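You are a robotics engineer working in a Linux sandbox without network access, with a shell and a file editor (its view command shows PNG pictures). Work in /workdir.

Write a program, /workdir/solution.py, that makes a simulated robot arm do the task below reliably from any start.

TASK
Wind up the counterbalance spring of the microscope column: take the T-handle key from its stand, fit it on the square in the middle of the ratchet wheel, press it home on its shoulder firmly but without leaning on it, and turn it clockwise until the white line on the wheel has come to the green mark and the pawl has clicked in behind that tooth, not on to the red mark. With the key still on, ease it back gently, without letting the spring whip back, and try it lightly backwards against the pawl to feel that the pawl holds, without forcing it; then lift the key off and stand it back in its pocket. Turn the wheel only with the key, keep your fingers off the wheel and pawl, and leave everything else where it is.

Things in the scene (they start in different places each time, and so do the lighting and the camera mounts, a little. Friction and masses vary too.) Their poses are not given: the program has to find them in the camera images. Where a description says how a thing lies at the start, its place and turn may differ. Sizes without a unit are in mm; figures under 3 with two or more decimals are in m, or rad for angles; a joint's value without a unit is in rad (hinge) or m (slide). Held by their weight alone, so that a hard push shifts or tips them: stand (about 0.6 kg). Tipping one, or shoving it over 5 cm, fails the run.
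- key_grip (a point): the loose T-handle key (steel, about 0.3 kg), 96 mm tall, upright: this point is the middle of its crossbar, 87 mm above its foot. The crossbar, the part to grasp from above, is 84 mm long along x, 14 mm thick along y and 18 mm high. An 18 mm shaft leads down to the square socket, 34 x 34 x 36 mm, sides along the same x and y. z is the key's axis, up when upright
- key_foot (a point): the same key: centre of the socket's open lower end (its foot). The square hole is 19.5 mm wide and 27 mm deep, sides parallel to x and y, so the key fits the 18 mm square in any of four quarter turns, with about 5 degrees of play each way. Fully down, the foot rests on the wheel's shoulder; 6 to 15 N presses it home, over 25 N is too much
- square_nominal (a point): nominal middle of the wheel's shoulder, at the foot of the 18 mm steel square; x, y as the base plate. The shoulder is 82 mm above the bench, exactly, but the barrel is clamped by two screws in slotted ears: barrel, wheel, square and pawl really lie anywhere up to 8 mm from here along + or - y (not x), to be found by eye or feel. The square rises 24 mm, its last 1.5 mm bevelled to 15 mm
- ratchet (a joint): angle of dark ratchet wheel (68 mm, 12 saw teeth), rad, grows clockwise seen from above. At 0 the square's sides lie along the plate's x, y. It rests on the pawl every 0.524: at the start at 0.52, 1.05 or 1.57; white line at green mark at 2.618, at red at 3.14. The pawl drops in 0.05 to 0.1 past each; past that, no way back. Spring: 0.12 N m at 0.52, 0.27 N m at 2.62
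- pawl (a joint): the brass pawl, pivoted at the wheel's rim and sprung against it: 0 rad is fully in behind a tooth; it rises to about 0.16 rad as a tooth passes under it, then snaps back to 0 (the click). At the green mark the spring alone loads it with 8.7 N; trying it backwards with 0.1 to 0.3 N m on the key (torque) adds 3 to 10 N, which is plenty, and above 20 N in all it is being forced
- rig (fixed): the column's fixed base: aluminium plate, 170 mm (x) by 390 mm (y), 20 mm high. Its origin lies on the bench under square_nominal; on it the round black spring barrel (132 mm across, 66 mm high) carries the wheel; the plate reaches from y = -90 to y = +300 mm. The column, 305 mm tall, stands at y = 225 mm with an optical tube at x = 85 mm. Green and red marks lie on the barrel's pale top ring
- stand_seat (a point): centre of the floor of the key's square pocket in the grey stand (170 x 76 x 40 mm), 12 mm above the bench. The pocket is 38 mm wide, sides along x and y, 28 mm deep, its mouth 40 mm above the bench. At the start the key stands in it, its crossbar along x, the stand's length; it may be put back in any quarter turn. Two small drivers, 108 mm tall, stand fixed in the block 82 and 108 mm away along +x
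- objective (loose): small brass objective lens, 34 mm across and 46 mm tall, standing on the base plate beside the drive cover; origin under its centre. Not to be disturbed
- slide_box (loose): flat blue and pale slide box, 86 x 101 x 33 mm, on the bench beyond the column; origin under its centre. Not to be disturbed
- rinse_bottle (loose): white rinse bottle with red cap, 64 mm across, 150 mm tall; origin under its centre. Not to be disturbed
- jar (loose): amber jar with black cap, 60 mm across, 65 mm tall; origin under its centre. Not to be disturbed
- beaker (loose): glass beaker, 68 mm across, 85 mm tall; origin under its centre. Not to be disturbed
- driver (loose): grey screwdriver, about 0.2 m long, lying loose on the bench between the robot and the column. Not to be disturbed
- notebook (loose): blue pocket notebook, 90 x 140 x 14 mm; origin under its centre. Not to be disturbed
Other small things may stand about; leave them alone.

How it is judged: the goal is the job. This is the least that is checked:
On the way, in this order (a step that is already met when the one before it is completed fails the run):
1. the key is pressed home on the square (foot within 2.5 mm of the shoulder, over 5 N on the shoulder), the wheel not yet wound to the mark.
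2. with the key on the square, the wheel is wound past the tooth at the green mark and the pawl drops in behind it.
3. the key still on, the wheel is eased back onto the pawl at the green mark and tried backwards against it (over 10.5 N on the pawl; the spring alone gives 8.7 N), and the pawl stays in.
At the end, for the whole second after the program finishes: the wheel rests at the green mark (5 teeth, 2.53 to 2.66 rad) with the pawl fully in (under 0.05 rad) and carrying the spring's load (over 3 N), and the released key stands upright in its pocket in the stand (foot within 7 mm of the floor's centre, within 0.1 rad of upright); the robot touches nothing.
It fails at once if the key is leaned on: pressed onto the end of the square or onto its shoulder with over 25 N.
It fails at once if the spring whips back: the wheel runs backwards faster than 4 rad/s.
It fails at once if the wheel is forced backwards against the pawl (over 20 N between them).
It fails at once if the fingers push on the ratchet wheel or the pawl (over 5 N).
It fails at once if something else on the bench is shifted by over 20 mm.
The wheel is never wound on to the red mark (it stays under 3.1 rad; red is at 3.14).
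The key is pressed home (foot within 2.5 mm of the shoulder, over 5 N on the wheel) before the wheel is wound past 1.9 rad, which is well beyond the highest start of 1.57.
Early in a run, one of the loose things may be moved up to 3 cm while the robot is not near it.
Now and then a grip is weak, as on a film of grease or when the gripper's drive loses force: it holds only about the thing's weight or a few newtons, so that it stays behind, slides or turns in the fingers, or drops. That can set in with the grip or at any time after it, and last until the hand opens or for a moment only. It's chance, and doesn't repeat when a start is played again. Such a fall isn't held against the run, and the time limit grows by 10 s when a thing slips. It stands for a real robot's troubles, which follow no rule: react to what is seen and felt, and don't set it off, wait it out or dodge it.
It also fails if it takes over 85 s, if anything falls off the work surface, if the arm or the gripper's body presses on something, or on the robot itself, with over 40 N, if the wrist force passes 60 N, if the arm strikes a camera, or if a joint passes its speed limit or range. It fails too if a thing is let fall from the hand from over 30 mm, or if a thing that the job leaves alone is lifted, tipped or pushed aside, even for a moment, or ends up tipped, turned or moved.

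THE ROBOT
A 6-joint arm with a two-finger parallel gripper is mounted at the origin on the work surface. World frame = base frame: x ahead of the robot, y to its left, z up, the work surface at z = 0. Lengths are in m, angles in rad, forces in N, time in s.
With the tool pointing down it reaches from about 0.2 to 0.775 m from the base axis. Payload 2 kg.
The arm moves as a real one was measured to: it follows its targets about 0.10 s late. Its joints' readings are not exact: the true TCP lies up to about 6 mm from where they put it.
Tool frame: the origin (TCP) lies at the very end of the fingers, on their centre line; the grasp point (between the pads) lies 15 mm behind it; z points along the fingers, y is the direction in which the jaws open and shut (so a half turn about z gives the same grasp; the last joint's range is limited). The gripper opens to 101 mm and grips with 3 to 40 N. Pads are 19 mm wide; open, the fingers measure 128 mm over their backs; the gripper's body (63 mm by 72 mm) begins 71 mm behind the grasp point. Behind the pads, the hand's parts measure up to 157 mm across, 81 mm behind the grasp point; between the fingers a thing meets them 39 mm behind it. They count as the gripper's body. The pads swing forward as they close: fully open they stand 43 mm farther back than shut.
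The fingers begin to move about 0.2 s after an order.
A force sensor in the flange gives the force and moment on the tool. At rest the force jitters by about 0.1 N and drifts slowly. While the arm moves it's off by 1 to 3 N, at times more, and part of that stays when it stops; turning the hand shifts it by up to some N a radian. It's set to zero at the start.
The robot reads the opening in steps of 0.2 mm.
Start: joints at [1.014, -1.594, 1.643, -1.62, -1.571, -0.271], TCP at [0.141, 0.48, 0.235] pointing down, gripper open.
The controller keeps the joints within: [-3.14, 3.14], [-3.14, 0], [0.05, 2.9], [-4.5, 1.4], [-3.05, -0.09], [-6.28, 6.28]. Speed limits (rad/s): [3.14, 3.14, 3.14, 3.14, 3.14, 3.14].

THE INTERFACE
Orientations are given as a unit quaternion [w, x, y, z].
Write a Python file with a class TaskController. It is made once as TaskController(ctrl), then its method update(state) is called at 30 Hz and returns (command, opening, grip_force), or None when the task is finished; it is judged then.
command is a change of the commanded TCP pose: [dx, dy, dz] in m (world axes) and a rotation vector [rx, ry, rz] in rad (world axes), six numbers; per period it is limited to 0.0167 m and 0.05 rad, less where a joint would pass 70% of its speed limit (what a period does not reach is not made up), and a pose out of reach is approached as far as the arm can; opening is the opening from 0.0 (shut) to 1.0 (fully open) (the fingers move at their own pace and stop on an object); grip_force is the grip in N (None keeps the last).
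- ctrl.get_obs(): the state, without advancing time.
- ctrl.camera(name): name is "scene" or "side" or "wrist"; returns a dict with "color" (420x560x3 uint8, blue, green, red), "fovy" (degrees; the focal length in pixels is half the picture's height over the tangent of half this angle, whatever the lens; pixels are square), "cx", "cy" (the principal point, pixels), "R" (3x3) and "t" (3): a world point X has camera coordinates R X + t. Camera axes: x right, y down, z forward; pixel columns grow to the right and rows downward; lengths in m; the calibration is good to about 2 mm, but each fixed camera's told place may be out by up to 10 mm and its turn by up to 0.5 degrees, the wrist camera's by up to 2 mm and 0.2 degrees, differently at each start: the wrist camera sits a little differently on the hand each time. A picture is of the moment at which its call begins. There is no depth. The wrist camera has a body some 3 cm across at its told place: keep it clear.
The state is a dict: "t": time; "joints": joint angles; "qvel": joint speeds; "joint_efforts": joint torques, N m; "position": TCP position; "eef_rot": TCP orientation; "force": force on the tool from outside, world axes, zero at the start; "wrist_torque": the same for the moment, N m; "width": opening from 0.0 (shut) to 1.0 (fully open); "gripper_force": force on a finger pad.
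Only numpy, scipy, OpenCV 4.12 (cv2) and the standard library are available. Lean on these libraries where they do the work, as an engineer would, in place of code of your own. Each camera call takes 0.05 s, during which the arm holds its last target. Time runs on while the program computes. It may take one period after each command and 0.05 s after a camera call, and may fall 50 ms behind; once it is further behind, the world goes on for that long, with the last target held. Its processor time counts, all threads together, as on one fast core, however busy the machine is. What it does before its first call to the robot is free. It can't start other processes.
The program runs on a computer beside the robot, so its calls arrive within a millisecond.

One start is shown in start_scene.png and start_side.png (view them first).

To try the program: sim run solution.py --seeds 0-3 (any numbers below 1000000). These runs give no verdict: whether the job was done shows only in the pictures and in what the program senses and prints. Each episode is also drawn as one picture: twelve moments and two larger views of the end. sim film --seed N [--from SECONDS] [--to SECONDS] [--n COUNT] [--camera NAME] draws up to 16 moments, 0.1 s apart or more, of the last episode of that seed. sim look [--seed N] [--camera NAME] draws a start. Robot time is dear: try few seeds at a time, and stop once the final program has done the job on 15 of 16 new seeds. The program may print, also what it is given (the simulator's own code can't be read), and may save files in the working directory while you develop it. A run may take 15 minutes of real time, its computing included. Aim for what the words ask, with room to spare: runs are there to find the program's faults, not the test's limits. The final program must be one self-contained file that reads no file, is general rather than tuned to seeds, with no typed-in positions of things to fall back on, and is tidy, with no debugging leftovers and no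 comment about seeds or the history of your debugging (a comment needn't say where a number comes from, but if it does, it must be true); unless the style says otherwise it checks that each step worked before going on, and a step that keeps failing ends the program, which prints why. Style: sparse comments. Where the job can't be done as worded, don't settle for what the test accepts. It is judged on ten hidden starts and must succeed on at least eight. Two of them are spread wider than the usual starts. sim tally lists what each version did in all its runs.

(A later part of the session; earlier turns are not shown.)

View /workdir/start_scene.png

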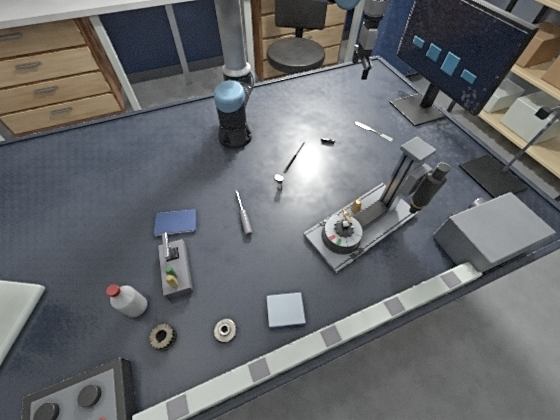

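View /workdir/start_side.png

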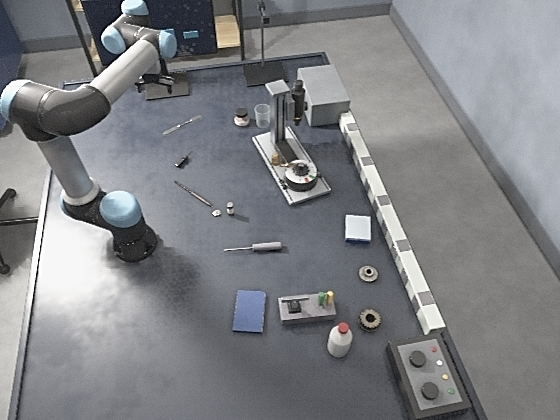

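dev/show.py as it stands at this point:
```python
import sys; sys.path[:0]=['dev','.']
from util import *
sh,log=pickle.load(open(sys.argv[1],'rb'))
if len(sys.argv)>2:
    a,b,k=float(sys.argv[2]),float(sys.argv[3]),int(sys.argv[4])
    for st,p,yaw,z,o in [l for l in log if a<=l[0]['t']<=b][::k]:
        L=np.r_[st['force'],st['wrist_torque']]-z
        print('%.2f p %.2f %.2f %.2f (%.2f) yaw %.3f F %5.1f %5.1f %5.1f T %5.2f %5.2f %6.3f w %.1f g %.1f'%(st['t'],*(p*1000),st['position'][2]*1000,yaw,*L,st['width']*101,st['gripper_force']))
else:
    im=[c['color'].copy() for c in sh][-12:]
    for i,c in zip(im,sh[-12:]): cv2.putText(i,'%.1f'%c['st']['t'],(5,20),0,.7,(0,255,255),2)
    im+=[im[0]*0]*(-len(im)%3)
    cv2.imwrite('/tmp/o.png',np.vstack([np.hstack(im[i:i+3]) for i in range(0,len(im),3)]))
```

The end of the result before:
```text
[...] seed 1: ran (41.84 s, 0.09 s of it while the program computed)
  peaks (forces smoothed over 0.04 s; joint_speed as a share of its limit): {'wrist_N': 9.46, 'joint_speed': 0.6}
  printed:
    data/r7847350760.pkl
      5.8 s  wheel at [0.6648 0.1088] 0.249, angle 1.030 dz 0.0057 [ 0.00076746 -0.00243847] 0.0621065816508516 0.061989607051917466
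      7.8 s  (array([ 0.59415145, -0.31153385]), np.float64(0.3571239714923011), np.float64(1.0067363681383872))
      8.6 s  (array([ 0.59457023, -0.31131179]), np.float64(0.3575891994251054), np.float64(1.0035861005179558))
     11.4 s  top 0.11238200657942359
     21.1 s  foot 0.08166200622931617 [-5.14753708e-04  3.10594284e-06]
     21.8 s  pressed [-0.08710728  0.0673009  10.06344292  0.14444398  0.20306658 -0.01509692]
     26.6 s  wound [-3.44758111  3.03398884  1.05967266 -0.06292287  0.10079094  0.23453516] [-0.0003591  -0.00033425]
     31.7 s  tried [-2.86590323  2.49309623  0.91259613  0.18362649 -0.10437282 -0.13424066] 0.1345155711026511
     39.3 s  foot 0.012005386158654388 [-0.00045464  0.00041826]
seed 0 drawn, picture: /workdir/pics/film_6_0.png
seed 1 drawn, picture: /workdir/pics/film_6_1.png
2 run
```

View /workdir/pics/film_6_0.png

```bash
cd /workdir; python3 dev/show.py data/r7847350760.pkl 11 41 4; python3 dev/show.py data/r7847350760.pkl
```

View /tmp/o.png

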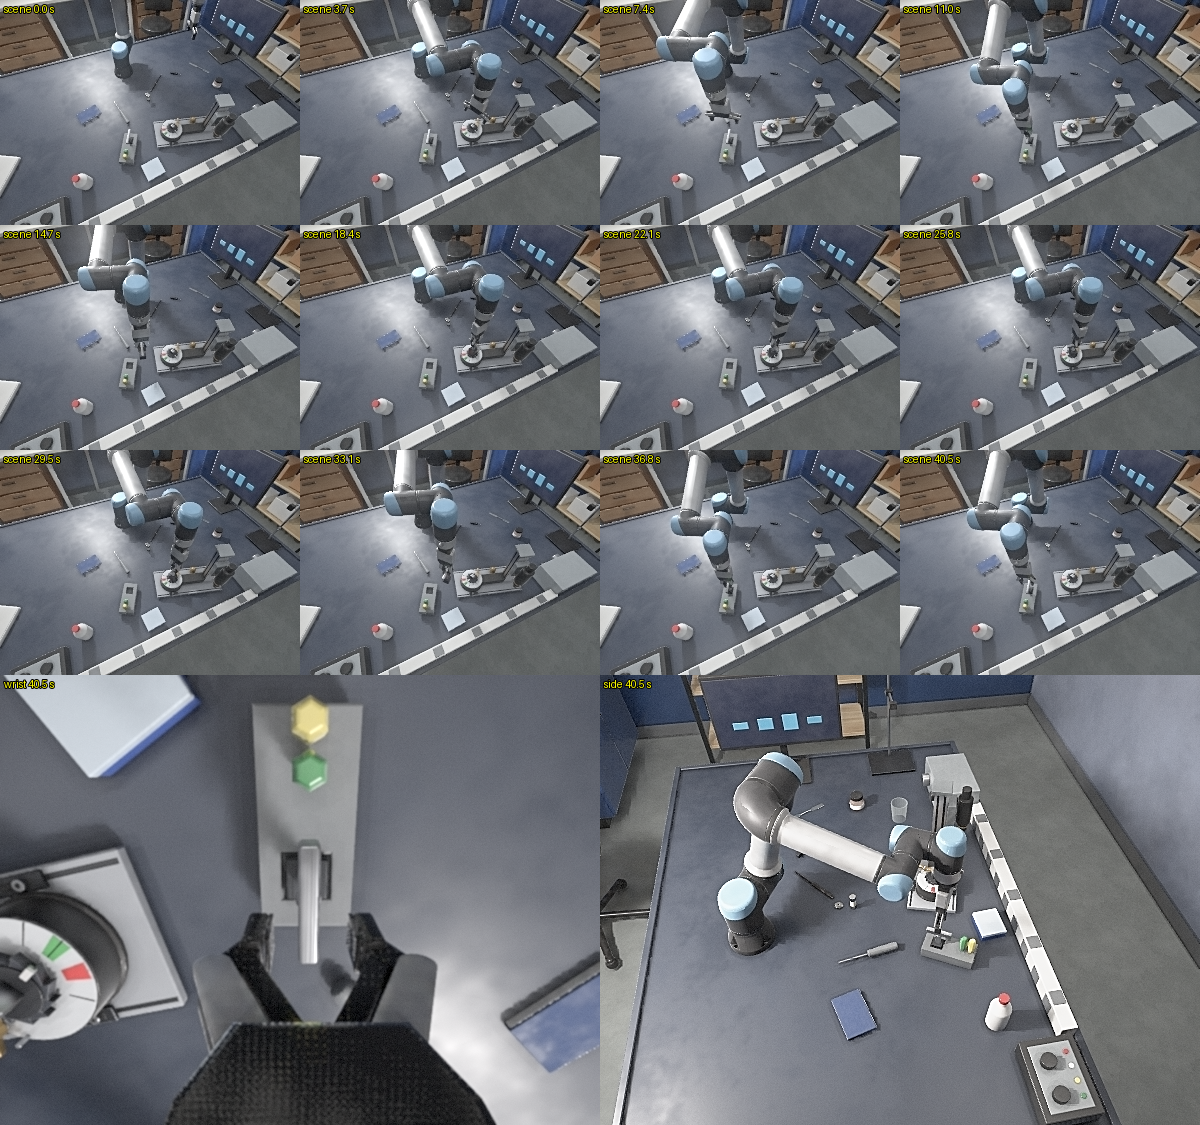

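```text
11.03 p 594.57 -311.31 114.00 (115.00) yaw 0.358 F   0.4   0.7  -0.3 T  0.00  0.01  0.019 w -0.0 g 0.0
11.16 p 594.57 -311.31 112.94 (113.94) yaw 0.358 F   0.2   0.4  -0.7 T -0.00  0.00  0.002 w -0.0 g 0.0
11.29 p 594.57 -311.31 111.87 (112.87) yaw 0.358 F   0.2  -0.4  -0.3 T -0.01  0.01 -0.012 w -0.0 g 0.0
11.43 p 594.57 -311.31 112.03 (112.34) yaw 0.358 F  -0.9   1.2   8.3 T  0.30  0.43  0.007 w 0.0 g 4.3
11.56 p 594.57 -311.31 114.38 (112.75) yaw 0.358 F   0.0   0.2  -0.6 T  0.01  0.01  0.018 w -0.0 g 0.0
11.69 p 594.57 -311.31 114.38 (114.26) yaw 0.358 F  -0.4  -0.1  -0.9 T -0.01  0.02  0.008 w -0.0 g 0.0
11.82 p 594.57 -311.31 114.38 (114.38) yaw 0.358 F  -0.3  -0.2  -1.1 T  0.01  0.02  0.001 w 3.0 g 0.0
11.96 p 594.57 -311.31 107.64 (114.27) yaw 0.358 F  -0.3  -0.1  -0.1 T  0.00  0.03 -0.002 w 19.9 g 0.0
12.09 p 594.57 -311.31 95.88 (105.82) yaw 0.358 F   0.4   0.3  -0.1 T -0.01 -0.01  0.016 w 36.9 g 0.0
12.22 p 594.57 -311.31 95.88 (96.48) yaw 0.358 F  -0.6   0.8   0.1 T  0.01  0.01  0.020 w 40.3 g 0.0
12.36 p 594.57 -311.31 95.88 (95.86) yaw 0.358 F  -0.3   0.7   0.3 T  0.00 -0.00  0.005 w 40.3 g 0.0
12.49 p 594.57 -311.31 95.88 (95.88) yaw 0.358 F  -0.4   0.4   0.7 T -0.01  0.01  0.009 w 40.3 g 0.0
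12.62 p 594.57 -311.31 95.88 (95.89) yaw 0.358 F  -0.0   0.2   0.1 T -0.01 -0.01 -0.001 w 40.3 g 0.0
12.76 p 594.57 -311.31 95.88 (95.89) yaw 0.358 F  -0.1   0.4  -0.1 T  0.00 -0.01  0.017 w 37.3 g 0.0
12.89 p 594.57 -311.31 95.88 (95.89) yaw 0.358 F  -0.0  -0.1  -0.2 T  0.00 -0.00  0.011 w 20.5 g 0.0
13.03 p 594.57 -311.31 95.88 (96.17) yaw 0.358 F  -1.0   1.1   3.8 T  0.40  0.33 -0.008 w 12.3 g 35.8
13.16 p 594.57 -311.31 95.88 (96.18) yaw 0.358 F  -1.0   0.6   3.4 T  0.37  0.31 -0.012 w 12.3 g 35.8
13.29 p 594.57 -311.31 95.88 (96.18) yaw 0.358 F  -0.9   0.9   3.6 T  0.37  0.30 -0.009 w 12.3 g 35.8
13.43 p 594.57 -311.31 95.88 (96.18) yaw 0.358 F  -0.5   0.9   3.2 T  0.38  0.30 -0.006 w 12.3 g 35.8
13.61 p 594.53 -311.25 98.38 (96.27) yaw 0.358 F   0.2   0.0  -1.3 T  0.07  0.05  0.000 w 12.3 g 35.1
13.74 p 594.53 -311.25 101.72 (98.30) yaw 0.358 F   0.5  -0.0  -3.4 T -0.01  0.01  0.003 w 12.3 g 34.9
13.88 p 594.53 -311.25 105.05 (101.61) yaw 0.358 F   0.5   0.2  -4.0 T -0.00  0.02  0.008 w 12.3 g 34.9
14.01 p 594.53 -311.25 107.30 (104.81) yaw 0.358 F   0.6  -0.2  -3.6 T -0.01  0.00 -0.006 w 12.3 g 34.9
14.14 p 594.53 -311.25 123.31 (108.18) yaw 0.358 F   0.1   0.1  -4.9 T -0.01  0.00  0.008 w 12.3 g 34.9
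14.28 p 594.53 -311.25 159.96 (126.01) yaw 0.358 F  -0.6  -0.0  -5.0 T -0.01  0.01  0.003 w 12.3 g 34.9
14.41 p 594.53 -311.25 192.68 (161.89) yaw 0.358 F   0.4   1.0  -3.2 T -0.00 -0.00  0.024 w 12.3 g 34.9
14.54 p 594.53 -311.25 203.44 (192.40) yaw 0.358 F   0.4   0.8  -2.0 T -0.00  0.01  0.002 w 12.3 g 34.9
14.68 p 594.59 -310.87 203.88 (202.73) yaw 0.358 F   0.5   0.1  -3.5 T -0.00  0.02  0.007 w 12.3 g 34.9
14.81 p 596.18 -301.37 203.88 (203.54) yaw 0.367 F   0.4  -1.1  -4.1 T -0.17  0.02  0.012 w 12.3 g 34.9
14.94 p 601.38 -270.30 203.88 (203.41) yaw 0.398 F  -0.6  -2.7  -4.0 T -0.37  0.06 -0.008 w 12.3 g 34.9
15.07 p 608.78 -226.10 203.88 (203.42) yaw 0.442 F   1.0  -1.6  -3.0 T -0.21  0.03 -0.003 w 12.3 g 35.0
15.21 p 616.38 -180.69 203.88 (203.55) yaw 0.487 F  -0.5  -1.4  -4.6 T -0.02  0.01  0.001 w 12.3 g 35.0
15.34 p 623.99 -135.28 203.88 (203.62) yaw 0.532 F   0.8  -1.1  -4.3 T -0.00 -0.00 -0.007 w 12.3 g 35.0
15.47 p 631.59 -89.86 203.88 (203.69) yaw 0.576 F   0.8  -1.0  -2.5 T -0.01 -0.03  0.005 w 12.3 g 35.0
15.61 p 639.19 -44.45 203.88 (203.61) yaw 0.621 F   0.6  -0.5  -4.3 T -0.02  0.00  0.001 w 12.3 g 35.0
15.74 p 646.79 0.96 203.88 (203.62) yaw 0.666 F   0.5   0.7  -4.5 T  0.01 -0.00  0.008 w 12.3 g 35.0
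15.88 p 654.38 46.31 203.88 (203.58) yaw 0.711 F   0.7  -0.9  -3.8 T  0.00 -0.01 -0.001 w 12.3 g 35.0
16.01 p 661.04 86.08 203.88 (203.63) yaw 0.750 F   1.6  -1.1  -3.2 T  0.10 -0.04 -0.008 w 12.3 g 35.0
16.14 p 664.36 105.92 203.88 (203.59) yaw 0.770 F   0.9   0.8  -4.0 T  0.32 -0.06 -0.006 w 12.3 g 35.0
16.27 p 664.85 108.82 203.88 (203.53) yaw 0.773 F   2.1   1.7  -3.8 T  0.25 -0.04  0.007 w 12.3 g 35.0
16.41 p 664.85 108.82 196.17 (202.93) yaw 0.773 F   1.4  -0.8  -2.3 T  0.05  0.00 -0.007 w 12.3 g 35.0
16.54 p 664.85 108.82 193.88 (195.92) yaw 0.773 F   1.0   0.0  -3.7 T  0.02 -0.02  0.007 w 12.3 g 35.0
16.68 p 664.85 108.82 193.88 (193.60) yaw 0.773 F   0.9   0.0  -3.2 T  0.02 -0.02  0.011 w 12.3 g 35.0
16.86 p 664.85 108.82 193.88 (193.56) yaw 0.773 F   1.0   0.1  -2.9 T  0.01 -0.03  0.012 w 12.3 g 35.0
16.99 p 664.85 108.82 193.88 (193.56) yaw 0.773 F   1.2  -0.0  -3.0 T  0.01 -0.02  0.007 w 12.3 g 35.0
17.12 p 664.85 108.82 193.88 (193.55) yaw 0.773 F   1.0   0.3  -2.6 T  0.01 -0.01  0.004 w 12.3 g 35.0
17.26 p 664.85 108.82 193.35 (193.55) yaw 0.773 F  -0.1  -0.3  -0.1 T  0.01 -0.01  0.004 w 12.3 g 35.0
17.39 p 664.85 108.82 192.28 (192.95) yaw 0.773 F   0.7  -0.4  -0.5 T -0.00 -0.00 -0.008 w 12.3 g 35.0
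17.52 p 664.85 108.82 191.22 (191.89) yaw 0.773 F   0.8  -0.3  -0.1 T -0.00  0.01 -0.015 w 12.3 g 35.0
17.66 p 664.85 108.82 190.15 (190.82) yaw 0.773 F   0.1  -0.0  -0.8 T -0.01 -0.01  0.002 w 12.3 g 35.0
17.79 p 664.85 108.82 189.08 (189.76) yaw 0.773 F   0.7   0.6  -0.3 T  0.01 -0.01  0.004 w 12.3 g 35.0
17.93 p 664.85 108.82 188.02 (188.68) yaw 0.773 F   0.5   0.1  -0.2 T  0.00 -0.00 -0.001 w 12.3 g 35.0
18.06 p 664.85 108.82 186.95 (187.62) yaw 0.773 F   0.8   0.1  -0.4 T -0.00  0.00  0.003 w 12.3 g 35.0
18.19 p 664.85 108.82 185.88 (186.56) yaw 0.773 F   0.7  -0.6   0.3 T  0.00 -0.00 -0.008 w 12.3 g 35.0
18.32 p 664.85 108.82 184.82 (185.49) yaw 0.773 F   0.4  -0.7   0.0 T -0.00 -0.01 -0.005 w 12.3 g 35.0
18.46 p 664.85 108.82 183.75 (184.41) yaw 0.773 F  -0.0  -0.8   0.0 T  0.00 -0.01 -0.007 w 12.3 g 35.0
18.59 p 664.85 108.82 182.68 (183.35) yaw 0.773 F   0.4  -0.0  -0.6 T -0.00 -0.00 -0.007 w 12.3 g 35.0
18.73 p 664.85 108.82 181.62 (182.28) yaw 0.773 F   0.7  -0.6  -0.6 T -0.00 -0.01 -0.011 w 12.3 g 35.0
18.86 p 664.85 108.82 180.55 (181.21) yaw 0.773 F   0.8  -0.7  -0.2 T -0.00 -0.00 -0.013 w 12.3 g 35.0
18.99 p 664.85 108.82 179.48 (180.15) yaw 0.773 F   1.0  -0.7  -0.3 T -0.02 -0.01 -0.020 w 12.3 g 35.0
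19.12 p 664.85 108.82 178.42 (179.09) yaw 0.773 F   0.2  -1.0  -0.8 T -0.00 -0.00 -0.011 w 12.3 g 35.0
19.26 p 664.85 108.82 177.35 (178.02) yaw 0.773 F   0.8  -0.9  -0.4 T  0.00 -0.01 -0.010 w 12.3 g 35.0
19.39 p 664.85 108.82 176.28 (176.95) yaw 0.773 F   1.4  -0.5  -0.9 T -0.00  0.01 -0.016 w 12.3 g 35.0
19.52 p 664.85 108.82 175.22 (175.89) yaw 0.773 F   0.7  -1.1  -0.9 T -0.00 -0.01 -0.005 w 12.3 g 35.0
19.66 p 664.85 108.82 174.15 (174.83) yaw 0.773 F   0.1  -0.4  -0.1 T -0.00  0.01 -0.009 w 12.3 g 35.0
19.79 p 664.85 108.82 173.08 (173.76) yaw 0.773 F   0.4  -0.7  -0.9 T -0.01  0.00 -0.009 w 12.3 g 35.0
19.93 p 664.85 108.82 172.02 (172.69) yaw 0.773 F   0.5  -0.5  -1.2 T  0.01  0.00 -0.008 w 12.3 g 35.0
20.06 p 664.85 108.82 170.95 (171.62) yaw 0.773 F  -0.2  -0.1  -0.4 T -0.01 -0.00 -0.001 w 12.3 g 35.0
20.19 p 664.85 108.82 169.88 (170.56) yaw 0.773 F   0.3  -0.1  -0.6 T  0.00 -0.00 -0.013 w 12.3 g 35.0
20.32 p 664.85 108.82 168.82 (169.49) yaw 0.773 F   0.5  -0.1  -0.8 T -0.00 -0.00 -0.005 w 12.3 g 35.0
20.46 p 664.85 108.82 167.75 (168.42) yaw 0.773 F   0.9  -0.2  -1.0 T -0.01 -0.00 -0.002 w 12.3 g 35.0
20.59 p 664.85 108.82 166.68 (167.35) yaw 0.773 F   0.9  -0.9  -0.0 T -0.00 -0.01 -0.016 w 12.3 g 35.0
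20.73 p 664.85 108.82 165.62 (166.29) yaw 0.773 F  -0.1  -1.0   1.4 T -0.01  0.08 -0.014 w 12.3 g 35.2
20.86 p 664.66 108.82 165.54 (166.09) yaw 0.773 F  -2.1  -0.8   8.3 T  0.11  0.87 -0.012 w 12.3 g 36.1
20.99 p 664.42 108.82 165.55 (166.08) yaw 0.773 F  -1.2  -0.5   7.6 T  0.07  0.65 -0.010 w 12.3 g 36.0
21.12 p 664.23 108.82 165.43 (166.06) yaw 0.773 F  -0.7  -0.6   7.5 T  0.08  0.39 -0.006 w 12.3 g 36.0
21.26 p 664.14 108.82 165.29 (166.03) yaw 0.773 F  -0.1  -0.4   8.2 T  0.10  0.32 -0.009 w 12.3 g 36.1
21.39 p 664.06 108.83 165.19 (165.99) yaw 0.773 F  -0.4  -0.4   9.1 T  0.13  0.32 -0.017 w 12.3 g 36.2
21.52 p 663.98 108.84 165.13 (165.97) yaw 0.773 F  -0.2  -0.2   9.7 T  0.13  0.29 -0.026 w 12.3 g 36.3
21.66 p 663.92 108.86 165.09 (165.96) yaw 0.773 F  -0.1  -0.1   9.8 T  0.13  0.23 -0.025 w 12.3 g 36.3
21.79 p 663.88 108.88 165.07 (165.95) yaw 0.773 F   0.3   0.3   9.9 T  0.15  0.20 -0.018 w 12.3 g 36.3
21.93 p 663.85 108.90 165.59 (165.99) yaw 0.773 F   0.3  -0.5   8.1 T  0.11  0.03 -0.007 w 12.3 g 36.1
22.06 p 663.89 108.90 166.13 (166.07) yaw 0.773 F   1.1  -0.4   3.6 T  0.04 -0.34 -0.012 w 12.3 g 35.5
22.19 p 663.91 108.90 166.26 (166.17) yaw 0.773 F   1.5  -0.4   1.2 T -0.02 -0.32 -0.004 w 12.3 g 35.2
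22.32 p 663.94 108.90 166.26 (166.19) yaw 0.772 F   1.4  -0.3   0.6 T -0.04 -0.36 -0.009 w 12.3 g 35.1
22.46 p 664.03 108.90 166.26 (166.19) yaw 0.760 F   1.5  -1.0   1.2 T -0.01 -0.32  0.014 w 12.3 g 35.2
22.59 p 664.12 108.90 166.26 (166.19) yaw 0.733 F   1.5   0.3   1.8 T -0.02 -0.43  0.027 w 12.3 g 35.2
22.73 p 664.28 108.90 166.26 (166.19) yaw 0.692 F   2.6  -0.3   0.6 T -0.07 -0.60  0.024 w 12.3 g 35.1
22.86 p 664.48 108.88 166.26 (166.18) yaw 0.637 F   2.3   0.0   1.3 T -0.20 -0.57  0.079 w 12.3 g 35.1
22.99 p 664.58 108.84 166.26 (166.18) yaw 0.568 F   0.5  -0.6   1.4 T -0.22 -0.22  0.195 w 12.3 g 35.2
23.12 p 664.60 108.79 166.26 (166.18) yaw 0.488 F  -0.2  -1.2   0.6 T -0.24 -0.09  0.184 w 12.3 g 35.2
23.26 p 664.60 108.73 166.26 (166.17) yaw 0.408 F  -0.1  -0.6   1.3 T -0.24 -0.07  0.198 w 12.3 g 35.3
23.39 p 664.60 108.68 166.26 (166.18) yaw 0.328 F  -0.7  -0.7   1.1 T -0.23 -0.05  0.210 w 12.3 g 35.3
23.52 p 664.60 108.64 166.26 (166.18) yaw 0.248 F  -0.8  -0.2   0.9 T -0.18 -0.03  0.230 w 12.3 g 35.3
23.66 p 664.60 108.62 166.26 (166.17) yaw 0.168 F  -1.4  -0.9   1.2 T -0.17 -0.01  0.234 w 12.3 g 35.3
23.79 p 664.60 108.60 166.26 (166.18) yaw 0.088 F  -1.2  -0.5   1.6 T -0.13 -0.03  0.216 w 12.3 g 35.3
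23.93 p 664.60 108.59 166.26 (166.17) yaw 0.008 F  -1.5   0.0   1.1 T -0.11 -0.02  0.216 w 12.3 g 35.3
24.06 p 664.60 108.58 166.26 (166.17) yaw -0.072 F  -2.1   0.1   0.4 T -0.12  0.02  0.217 w 12.3 g 35.3
24.19 p 664.60 108.57 166.26 (166.17) yaw -0.152 F  -1.9   0.4   1.9 T -0.12  0.01  0.244 w 12.3 g 35.3
24.32 p 664.60 108.55 166.26 (166.17) yaw -0.232 F  -2.0   0.4   1.6 T -0.14  0.04  0.230 w 12.3 g 35.3
24.46 p 664.60 108.54 166.26 (166.18) yaw -0.312 F  -2.5   0.3   1.5 T -0.13  0.06  0.230 w 12.3 g 35.3
24.59 p 664.60 108.53 166.26 (166.17) yaw -0.392 F  -2.7   0.5   1.0 T -0.13  0.07  0.257 w 12.3 g 35.3
24.73 p 664.60 108.52 166.26 (166.16) yaw -0.472 F  -2.6   1.2   1.6 T -0.12  0.06  0.209 w 12.3 g 35.3
24.86 p 664.60 108.51 166.26 (166.16) yaw -0.552 F  -2.6   0.6   2.0 T -0.11  0.06  0.218 w 12.3 g 35.3
24.99 p 664.60 108.51 166.26 (166.16) yaw -0.632 F  -2.6   1.6   1.0 T -0.12  0.09  0.243 w 12.3 g 35.3
25.12 p 664.59 108.50 166.26 (166.16) yaw -0.712 F  -3.1   2.0   1.8 T -0.11  0.11  0.237 w 12.3 g 35.3
25.26 p 664.58 108.50 166.26 (166.16) yaw -0.792 F  -3.1   2.1   1.4 T -0.10  0.14  0.249 w 12.3 g 35.3
25.39 p 664.56 108.49 166.26 (166.17) yaw -0.870 F  -4.5   2.0   1.7 T -0.11  0.15  0.244 w 12.3 g 35.3
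25.52 p 664.54 108.49 166.26 (166.17) yaw -0.933 F  -3.2   2.2   1.1 T -0.11  0.13  0.230 w 12.3 g 35.4
25.66 p 664.53 108.48 166.26 (166.16) yaw -0.980 F  -3.4   2.7   1.3 T -0.08  0.10  0.202 w 12.3 g 35.3
25.79 p 664.52 108.48 166.26 (166.17) yaw -1.017 F  -3.6   2.9   1.2 T -0.06  0.12  0.232 w 12.3 g 35.3
25.93 p 664.51 108.48 166.26 (166.17) yaw -1.044 F  -2.9   3.6   1.4 T -0.06  0.11  0.242 w 12.3 g 35.3
26.06 p 664.50 108.48 166.26 (166.16) yaw -1.065 F  -2.3   2.5   1.0 T -0.06  0.11  0.233 w 12.3 g 35.3
26.19 p 664.50 108.48 166.26 (166.16) yaw -1.080 F  -3.8   3.5   0.9 T -0.05  0.10  0.224 w 12.3 g 35.3
26.32 p 664.50 108.48 166.26 (166.16) yaw -1.092 F  -2.6   3.6   1.3 T -0.05  0.11  0.239 w 12.3 g 35.3
26.46 p 664.49 108.48 166.26 (166.17) yaw -1.101 F  -3.3   2.9   1.4 T -0.06  0.10  0.232 w 12.3 g 35.3
26.59 p 664.49 108.48 166.26 (166.16) yaw -1.105 F  -3.6   3.5   1.1 T -0.06  0.08  0.221 w 12.3 g 35.3
26.73 p 664.49 108.48 166.26 (166.16) yaw -1.105 F  -3.2   3.1   1.3 T -0.07  0.09  0.242 w 12.3 g 35.3
26.91 p 664.49 108.48 166.26 (166.17) yaw -1.088 F  -3.2   2.9   1.5 T -0.06  0.09  0.227 w 12.3 g 35.3
27.04 p 664.49 108.48 166.26 (166.16) yaw -1.055 F  -3.2   3.5   2.0 T -0.06  0.08  0.197 w 12.3 g 35.3
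27.18 p 664.49 108.48 166.26 (166.17) yaw -1.022 F  -3.3   2.9   1.5 T -0.07  0.09  0.185 w 12.3 g 35.3
27.31 p 664.49 108.48 166.26 (166.16) yaw -0.988 F  -3.4   2.9   0.8 T -0.06  0.08  0.188 w 12.3 g 35.3
27.44 p 664.49 108.48 166.26 (166.17) yaw -0.955 F  -3.8   3.4   1.5 T -0.07  0.08  0.172 w 12.3 g 35.3
27.57 p 664.49 108.48 166.26 (166.17) yaw -0.922 F  -3.2   3.2   1.5 T -0.07  0.06  0.184 w 12.3 g 35.3
27.71 p 664.49 108.48 166.26 (166.16) yaw -0.888 F  -2.8   3.0   1.7 T -0.08  0.05  0.194 w 12.3 g 35.3
27.84 p 664.49 108.48 166.26 (166.17) yaw -0.855 F  -2.7   3.2   1.1 T -0.03 -0.12  0.017 w 12.3 g 35.2
27.98 p 664.51 108.48 166.26 (166.16) yaw -0.822 F  -2.9   2.6   1.2 T -0.14 -0.13 -0.075 w 12.3 g 35.2
28.11 p 664.52 108.46 166.26 (166.16) yaw -0.797 F  -2.2   2.3   1.2 T -0.18 -0.14 -0.066 w 12.3 g 35.2
28.24 p 664.52 108.46 166.26 (166.17) yaw -0.797 F  -2.2   2.1   0.6 T -0.18 -0.14 -0.061 w 12.3 g 35.2
28.38 p 664.52 108.46 166.26 (166.16) yaw -0.797 F  -2.0   2.0   0.4 T -0.19 -0.14 -0.070 w 12.3 g 35.2
28.51 p 664.53 108.45 166.26 (166.16) yaw -0.795 F  -2.1   1.8   0.7 T -0.18 -0.15  0.002 w 12.3 g 35.2
28.64 p 664.55 108.42 166.26 (166.16) yaw -0.788 F  -1.9   1.6   0.6 T -0.18 -0.13 -0.003 w 12.3 g 35.2
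28.77 p 664.56 108.39 166.26 (166.15) yaw -0.782 F  -2.4   1.6   0.4 T -0.17 -0.12  0.003 w 12.3 g 35.2
28.91 p 664.57 108.36 166.26 (166.16) yaw -0.775 F  -2.4   2.1   0.5 T -0.17 -0.12 -0.001 w 12.3 g 35.2
29.04 p 664.58 108.33 166.26 (166.16) yaw -0.768 F  -2.2   2.5   0.8 T -0.18 -0.12  0.010 w 12.3 g 35.2
29.18 p 664.58 108.30 166.26 (166.16) yaw -0.762 F  -2.6   2.6   0.9 T -0.17 -0.11  0.013 w 12.3 g 35.2
29.31 p 664.59 108.27 166.26 (166.16) yaw -0.755 F  -2.9   2.2   1.2 T -0.19 -0.11  0.001 w 12.3 g 35.2
29.44 p 664.60 108.23 166.26 (166.16) yaw -0.748 F  -2.8   2.2   0.7 T -0.19 -0.11 -0.001 w 12.3 g 35.2
29.57 p 664.61 108.19 166.26 (166.16) yaw -0.742 F  -2.3   2.3   1.5 T -0.19 -0.12  0.010 w 12.3 g 35.2
29.71 p 664.62 108.16 166.26 (166.16) yaw -0.735 F  -2.3   1.9   1.3 T -0.19 -0.12 -0.001 w 12.3 g 35.2
29.84 p 664.62 108.12 166.26 (166.16) yaw -0.728 F  -2.9   1.7   0.8 T -0.16 -0.09 -0.001 w 12.3 g 35.2
29.98 p 664.62 108.11 166.26 (166.16) yaw -0.722 F  -3.1   2.3   1.0 T -0.10 -0.06 -0.027 w 12.3 g 35.2
30.11 p 664.62 108.11 166.26 (166.16) yaw -0.715 F  -3.5   2.1   1.6 T -0.02 -0.09 -0.037 w 12.3 g 35.2
30.24 p 664.63 108.11 166.26 (166.17) yaw -0.708 F  -2.8   3.5   0.7 T  0.05 -0.10 -0.027 w 12.3 g 35.2
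30.38 p 664.63 108.11 166.26 (166.16) yaw -0.702 F  -2.4   3.3   1.3 T  0.12 -0.11 -0.028 w 12.3 g 35.2
30.51 p 664.64 108.13 166.26 (166.17) yaw -0.695 F  -2.0   3.5   0.9 T  0.19 -0.12 -0.028 w 12.3 g 35.2
30.64 p 664.64 108.18 166.26 (166.17) yaw -0.688 F  -2.8   3.4   1.1 T  0.24 -0.10 -0.040 w 12.3 g 35.2
30.77 p 664.65 108.24 166.26 (166.18) yaw -0.682 F  -3.0   3.8   1.0 T  0.30 -0.09 -0.038 w 12.3 g 35.2
30.91 p 664.65 108.32 166.26 (166.18) yaw -0.675 F  -2.0   3.3   1.1 T  0.31 -0.09 -0.047 w 12.3 g 35.2
31.04 p 664.65 108.39 166.26 (166.18) yaw -0.668 F  -2.8   2.7   1.1 T  0.22 -0.08 -0.095 w 12.3 g 35.2
31.18 p 664.65 108.42 166.26 (166.18) yaw -0.663 F  -2.7   3.1   1.2 T  0.18 -0.11 -0.143 w 12.3 g 35.3
31.31 p 664.65 108.42 166.26 (166.19) yaw -0.663 F  -3.0   2.4  -0.3 T  0.22 -0.08 -0.128 w 12.3 g 35.0
31.44 p 664.65 108.42 166.26 (166.16) yaw -0.663 F  -2.7   2.4   0.9 T  0.18 -0.10 -0.139 w 12.3 g 35.2
31.57 p 664.65 108.42 166.26 (166.16) yaw -0.663 F  -2.9   2.3   0.6 T  0.19 -0.10 -0.132 w 12.3 g 35.2
31.71 p 664.65 108.42 166.26 (166.16) yaw -0.672 F  -2.7   2.6   0.7 T  0.18 -0.10 -0.126 w 12.3 g 35.2
31.84 p 664.65 108.42 166.26 (166.15) yaw -0.772 F  -3.0   2.4   1.8 T  0.16 -0.08  0.023 w 12.3 g 35.2
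31.98 p 664.66 108.43 167.09 (166.15) yaw -0.798 F  -2.7   3.6   1.4 T  0.18 -0.15  0.013 w 12.3 g 35.2
32.11 p 664.66 108.44 170.43 (167.13) yaw -0.798 F  -3.1   2.4  -1.2 T  0.01  0.03  0.008 w 12.3 g 35.0
32.24 p 664.66 108.44 173.76 (170.32) yaw -0.798 F  -2.8   1.9  -0.8 T  0.01  0.03  0.003 w 12.3 g 35.0
32.38 p 664.66 108.44 177.09 (173.65) yaw -0.798 F  -2.9   3.5  -1.1 T  0.02  0.03 -0.001 w 12.3 g 35.0
32.51 p 664.66 108.44 180.43 (176.98) yaw -0.798 F  -3.5   2.6  -0.7 T  0.01  0.02 -0.001 w 12.3 g 35.0
32.64 p 664.66 108.44 183.76 (180.32) yaw -0.798 F  -2.6   2.8  -1.3 T  0.01  0.02  0.004 w 12.3 g 35.0
32.77 p 664.66 108.44 187.09 (183.64) yaw -0.798 F  -3.8   3.3  -1.3 T  0.02  0.04  0.005 w 12.3 g 35.0
32.91 p 664.66 108.44 190.43 (186.98) yaw -0.798 F  -2.7   2.7  -0.7 T  0.02  0.02  0.018 w 12.3 g 35.0
33.04 p 664.66 108.44 193.52 (190.31) yaw -0.798 F  -3.7   2.6  -1.2 T  0.01  0.03  0.002 w 12.3 g 35.0
33.17 p 664.66 108.44 203.29 (194.34) yaw -0.798 F  -3.2   2.9  -1.4 T  0.02  0.04  0.006 w 12.3 g 35.0
33.31 p 664.46 107.22 203.88 (202.35) yaw -0.795 F  -2.5   2.0  -0.0 T  0.03  0.01  0.004 w 12.3 g 35.0
33.44 p 662.07 92.89 203.88 (203.54) yaw -0.755 F  -3.0   4.2  -1.0 T  0.24  0.00 -0.002 w 12.3 g 35.0
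33.58 p 656.07 57.00 203.88 (203.50) yaw -0.656 F  -3.1   5.2  -1.0 T  0.37 -0.03  0.018 w 12.3 g 35.0
33.71 p 648.56 12.01 203.88 (203.54) yaw -0.532 F  -2.0   5.1  -0.8 T  0.13  0.02  0.007 w 12.3 g 35.0
33.84 p 640.98 -33.37 203.88 (203.59) yaw -0.408 F  -2.7   2.8  -0.1 T  0.01  0.02  0.022 w 12.3 g 35.0
33.98 p 633.40 -78.75 203.88 (203.62) yaw -0.283 F  -1.9   0.5  -1.5 T  0.00  0.02  0.035 w 12.3 g 35.0
34.11 p 625.83 -124.13 203.88 (203.67) yaw -0.158 F  -3.4   1.5  -1.7 T  0.00  0.02  0.041 w 12.3 g 35.0
34.24 p 618.25 -169.51 203.88 (203.62) yaw -0.033 F  -3.2   1.0  -0.0 T -0.01  0.02  0.041 w 12.3 g 35.0
34.38 p 610.67 -214.88 203.88 (203.62) yaw 0.092 F  -2.6   0.1  -0.9 T -0.00  0.02  0.062 w 12.3 g 35.0
34.51 p 603.16 -259.88 203.88 (203.58) yaw 0.216 F  -0.6   1.3  -0.9 T -0.01  0.01  0.054 w 12.3 g 35.0
34.64 p 597.17 -295.76 203.88 (203.61) yaw 0.315 F  -1.2  -0.6   0.3 T -0.16  0.04  0.060 w 12.3 g 35.0
34.77 p 594.77 -310.09 203.88 (203.47) yaw 0.354 F  -1.4  -2.0  -1.1 T -0.37  0.08  0.075 w 12.3 g 35.0
34.91 p 594.57 -311.31 203.76 (203.39) yaw 0.358 F  -0.7  -0.8  -0.5 T -0.21  0.05  0.075 w 12.3 g 35.0
35.04 p 594.57 -311.31 194.47 (202.86) yaw 0.358 F  -0.6   0.2  -0.0 T -0.02  0.03  0.059 w 12.3 g 35.0
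35.17 p 594.57 -311.31 161.59 (191.24) yaw 0.358 F  -0.6  -0.9   1.6 T -0.01  0.01  0.052 w 12.3 g 35.0
35.31 p 594.57 -311.31 133.82 (159.24) yaw 0.358 F  -0.1  -0.3  -1.1 T -0.02 -0.00  0.063 w 12.3 g 35.0
35.44 p 594.57 -311.31 128.88 (134.03) yaw 0.358 F  -0.5   0.4  -1.6 T -0.01  0.02  0.061 w 12.3 g 35.0
35.58 p 594.57 -311.31 128.88 (128.72) yaw 0.358 F  -0.8   0.1  -0.8 T -0.01  0.02  0.060 w 12.3 g 35.0
35.71 p 594.57 -311.31 128.88 (128.54) yaw 0.358 F  -1.0  -0.3  -0.4 T -0.02  0.01  0.053 w 12.3 g 35.0
35.89 p 594.57 -311.31 128.88 (128.56) yaw 0.358 F  -1.2   0.1  -0.2 T -0.01  0.01  0.059 w 12.3 g 35.0
36.02 p 594.57 -311.31 128.88 (128.56) yaw 0.358 F  -1.1   0.1  -0.4 T -0.02  0.01  0.052 w 12.3 g 35.0
36.16 p 594.57 -311.31 128.88 (128.56) yaw 0.358 F  -0.8   0.2  -0.4 T -0.02  0.01  0.064 w 12.3 g 35.0
36.29 p 594.57 -311.31 127.28 (128.31) yaw 0.358 F  -0.1   0.5   0.6 T -0.00 -0.00  0.007 w 12.3 g 35.0
36.42 p 594.57 -311.31 125.68 (126.87) yaw 0.358 F   0.6  -0.4   0.3 T  0.00 -0.01 -0.010 w 12.3 g 35.0
36.56 p 594.57 -311.31 124.08 (125.26) yaw 0.358 F   0.2   0.2  -0.8 T  0.00 -0.00 -0.002 w 12.3 g 35.0
36.69 p 594.57 -311.31 122.48 (123.66) yaw 0.358 F   0.4  -0.9   0.5 T -0.01  0.00 -0.015 w 12.3 g 35.0
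36.83 p 594.57 -311.31 120.88 (122.06) yaw 0.358 F   0.0  -0.3  -0.2 T -0.00 -0.00 -0.005 w 12.3 g 35.0
36.96 p 594.57 -311.31 119.28 (120.46) yaw 0.358 F   0.3  -0.1   0.8 T -0.00 -0.01 -0.009 w 12.3 g 35.0
37.09 p 594.57 -311.31 117.68 (118.86) yaw 0.358 F   0.1  -0.6   0.6 T  0.01 -0.01  0.004 w 12.3 g 35.0
37.23 p 594.57 -311.31 116.08 (117.26) yaw 0.358 F   0.3  -0.2   0.0 T -0.01  0.01 -0.002 w 12.3 g 35.0
37.36 p 594.57 -311.31 114.48 (115.66) yaw 0.358 F   0.0   0.2   0.2 T -0.01  0.00  0.009 w 12.3 g 35.0
37.49 p 594.57 -311.31 112.88 (114.06) yaw 0.358 F   0.4   0.1  -0.2 T -0.00  0.00 -0.001 w 12.3 g 35.0
37.62 p 594.57 -311.31 111.28 (112.46) yaw 0.358 F   0.8  -0.2   0.1 T -0.00  0.00 -0.005 w 12.3 g 35.0
37.76 p 594.57 -311.31 109.68 (110.86) yaw 0.358 F   0.6  -0.3  -0.3 T -0.00  0.01 -0.005 w 12.3 g 35.0
37.89 p 594.57 -311.31 108.08 (109.27) yaw 0.358 F   0.0   0.5   0.3 T  0.00 -0.00  0.011 w 12.3 g 35.0
38.02 p 594.57 -311.31 106.48 (107.66) yaw 0.358 F   0.1  -0.1  -0.0 T -0.00  0.01  0.003 w 12.3 g 35.0
38.16 p 594.57 -311.31 104.88 (106.05) yaw 0.358 F   0.0   0.1  -0.1 T  0.00 -0.00  0.002 w 12.3 g 35.0
38.29 p 594.57 -311.31 103.28 (104.46) yaw 0.358 F   1.4  -0.5  -0.2 T -0.00 -0.00 -0.006 w 12.3 g 35.0
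38.42 p 594.57 -311.31 101.68 (102.86) yaw 0.358 F   0.9  -0.8  -0.3 T  0.00  0.00 -0.022 w 12.3 g 35.0
38.56 p 594.57 -311.31 100.08 (101.26) yaw 0.358 F   0.4   0.6  -0.1 T -0.00  0.00  0.005 w 12.3 g 35.0
38.69 p 594.57 -311.31 98.48 (99.66) yaw 0.358 F   0.5   0.2   0.1 T  0.01 -0.00  0.005 w 12.3 g 35.0
38.83 p 594.57 -311.31 96.88 (98.07) yaw 0.358 F   0.7   0.4   0.2 T  0.00 -0.01  0.008 w 12.3 g 35.0
38.96 p 594.57 -311.31 95.28 (96.46) yaw 0.358 F   0.8  -0.1   0.0 T -0.00 -0.00  0.001 w 12.3 g 35.0
39.09 p 594.37 -311.12 95.54 (96.11) yaw 0.358 F  -2.3   2.6  12.4 T  0.90  0.99  0.001 w 12.3 g 36.6
39.23 p 594.14 -310.92 95.85 (96.15) yaw 0.358 F  -0.7   1.2   8.1 T  0.41  0.45 -0.010 w 12.3 g 36.0
39.36 p 594.12 -310.89 95.89 (96.16) yaw 0.358 F   0.1   0.6   4.9 T  0.11  0.04 -0.003 w 12.3 g 35.7
39.49 p 594.12 -310.89 95.89 (95.99) yaw 0.358 F   0.1   0.1   2.3 T  0.02 -0.01  0.005 w 15.3 g 0.0
39.62 p 594.12 -310.89 95.89 (95.89) yaw 0.358 F   0.2   0.1   3.2 T  0.01  0.01 -0.009 w 32.2 g 0.0
39.76 p 594.12 -310.89 95.89 (95.89) yaw 0.358 F   0.1   0.1   2.9 T  0.01 -0.01 -0.001 w 40.3 g 0.0
39.89 p 594.12 -310.89 97.32 (95.90) yaw 0.358 F   0.1   0.7   2.9 T  0.01  0.02  0.005 w 40.3 g 0.0
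40.02 p 594.12 -310.89 119.62 (99.25) yaw 0.358 F   0.4  -0.7   0.3 T  0.00  0.02 -0.009 w 40.3 g 0.0
40.16 p 594.12 -310.89 135.48 (120.87) yaw 0.358 F  -0.2   0.5   3.3 T  0.00  0.01 -0.001 w 40.3 g 0.0
40.29 p 594.12 -310.89 135.74 (134.76) yaw 0.358 F  -0.2  -0.0   2.5 T  0.01  0.03 -0.002 w 40.3 g 0.0
40.42 p 594.12 -310.89 135.74 (135.76) yaw 0.358 F   0.1   0.3   2.0 T  0.01  0.02  0.001 w 40.3 g 0.0
```

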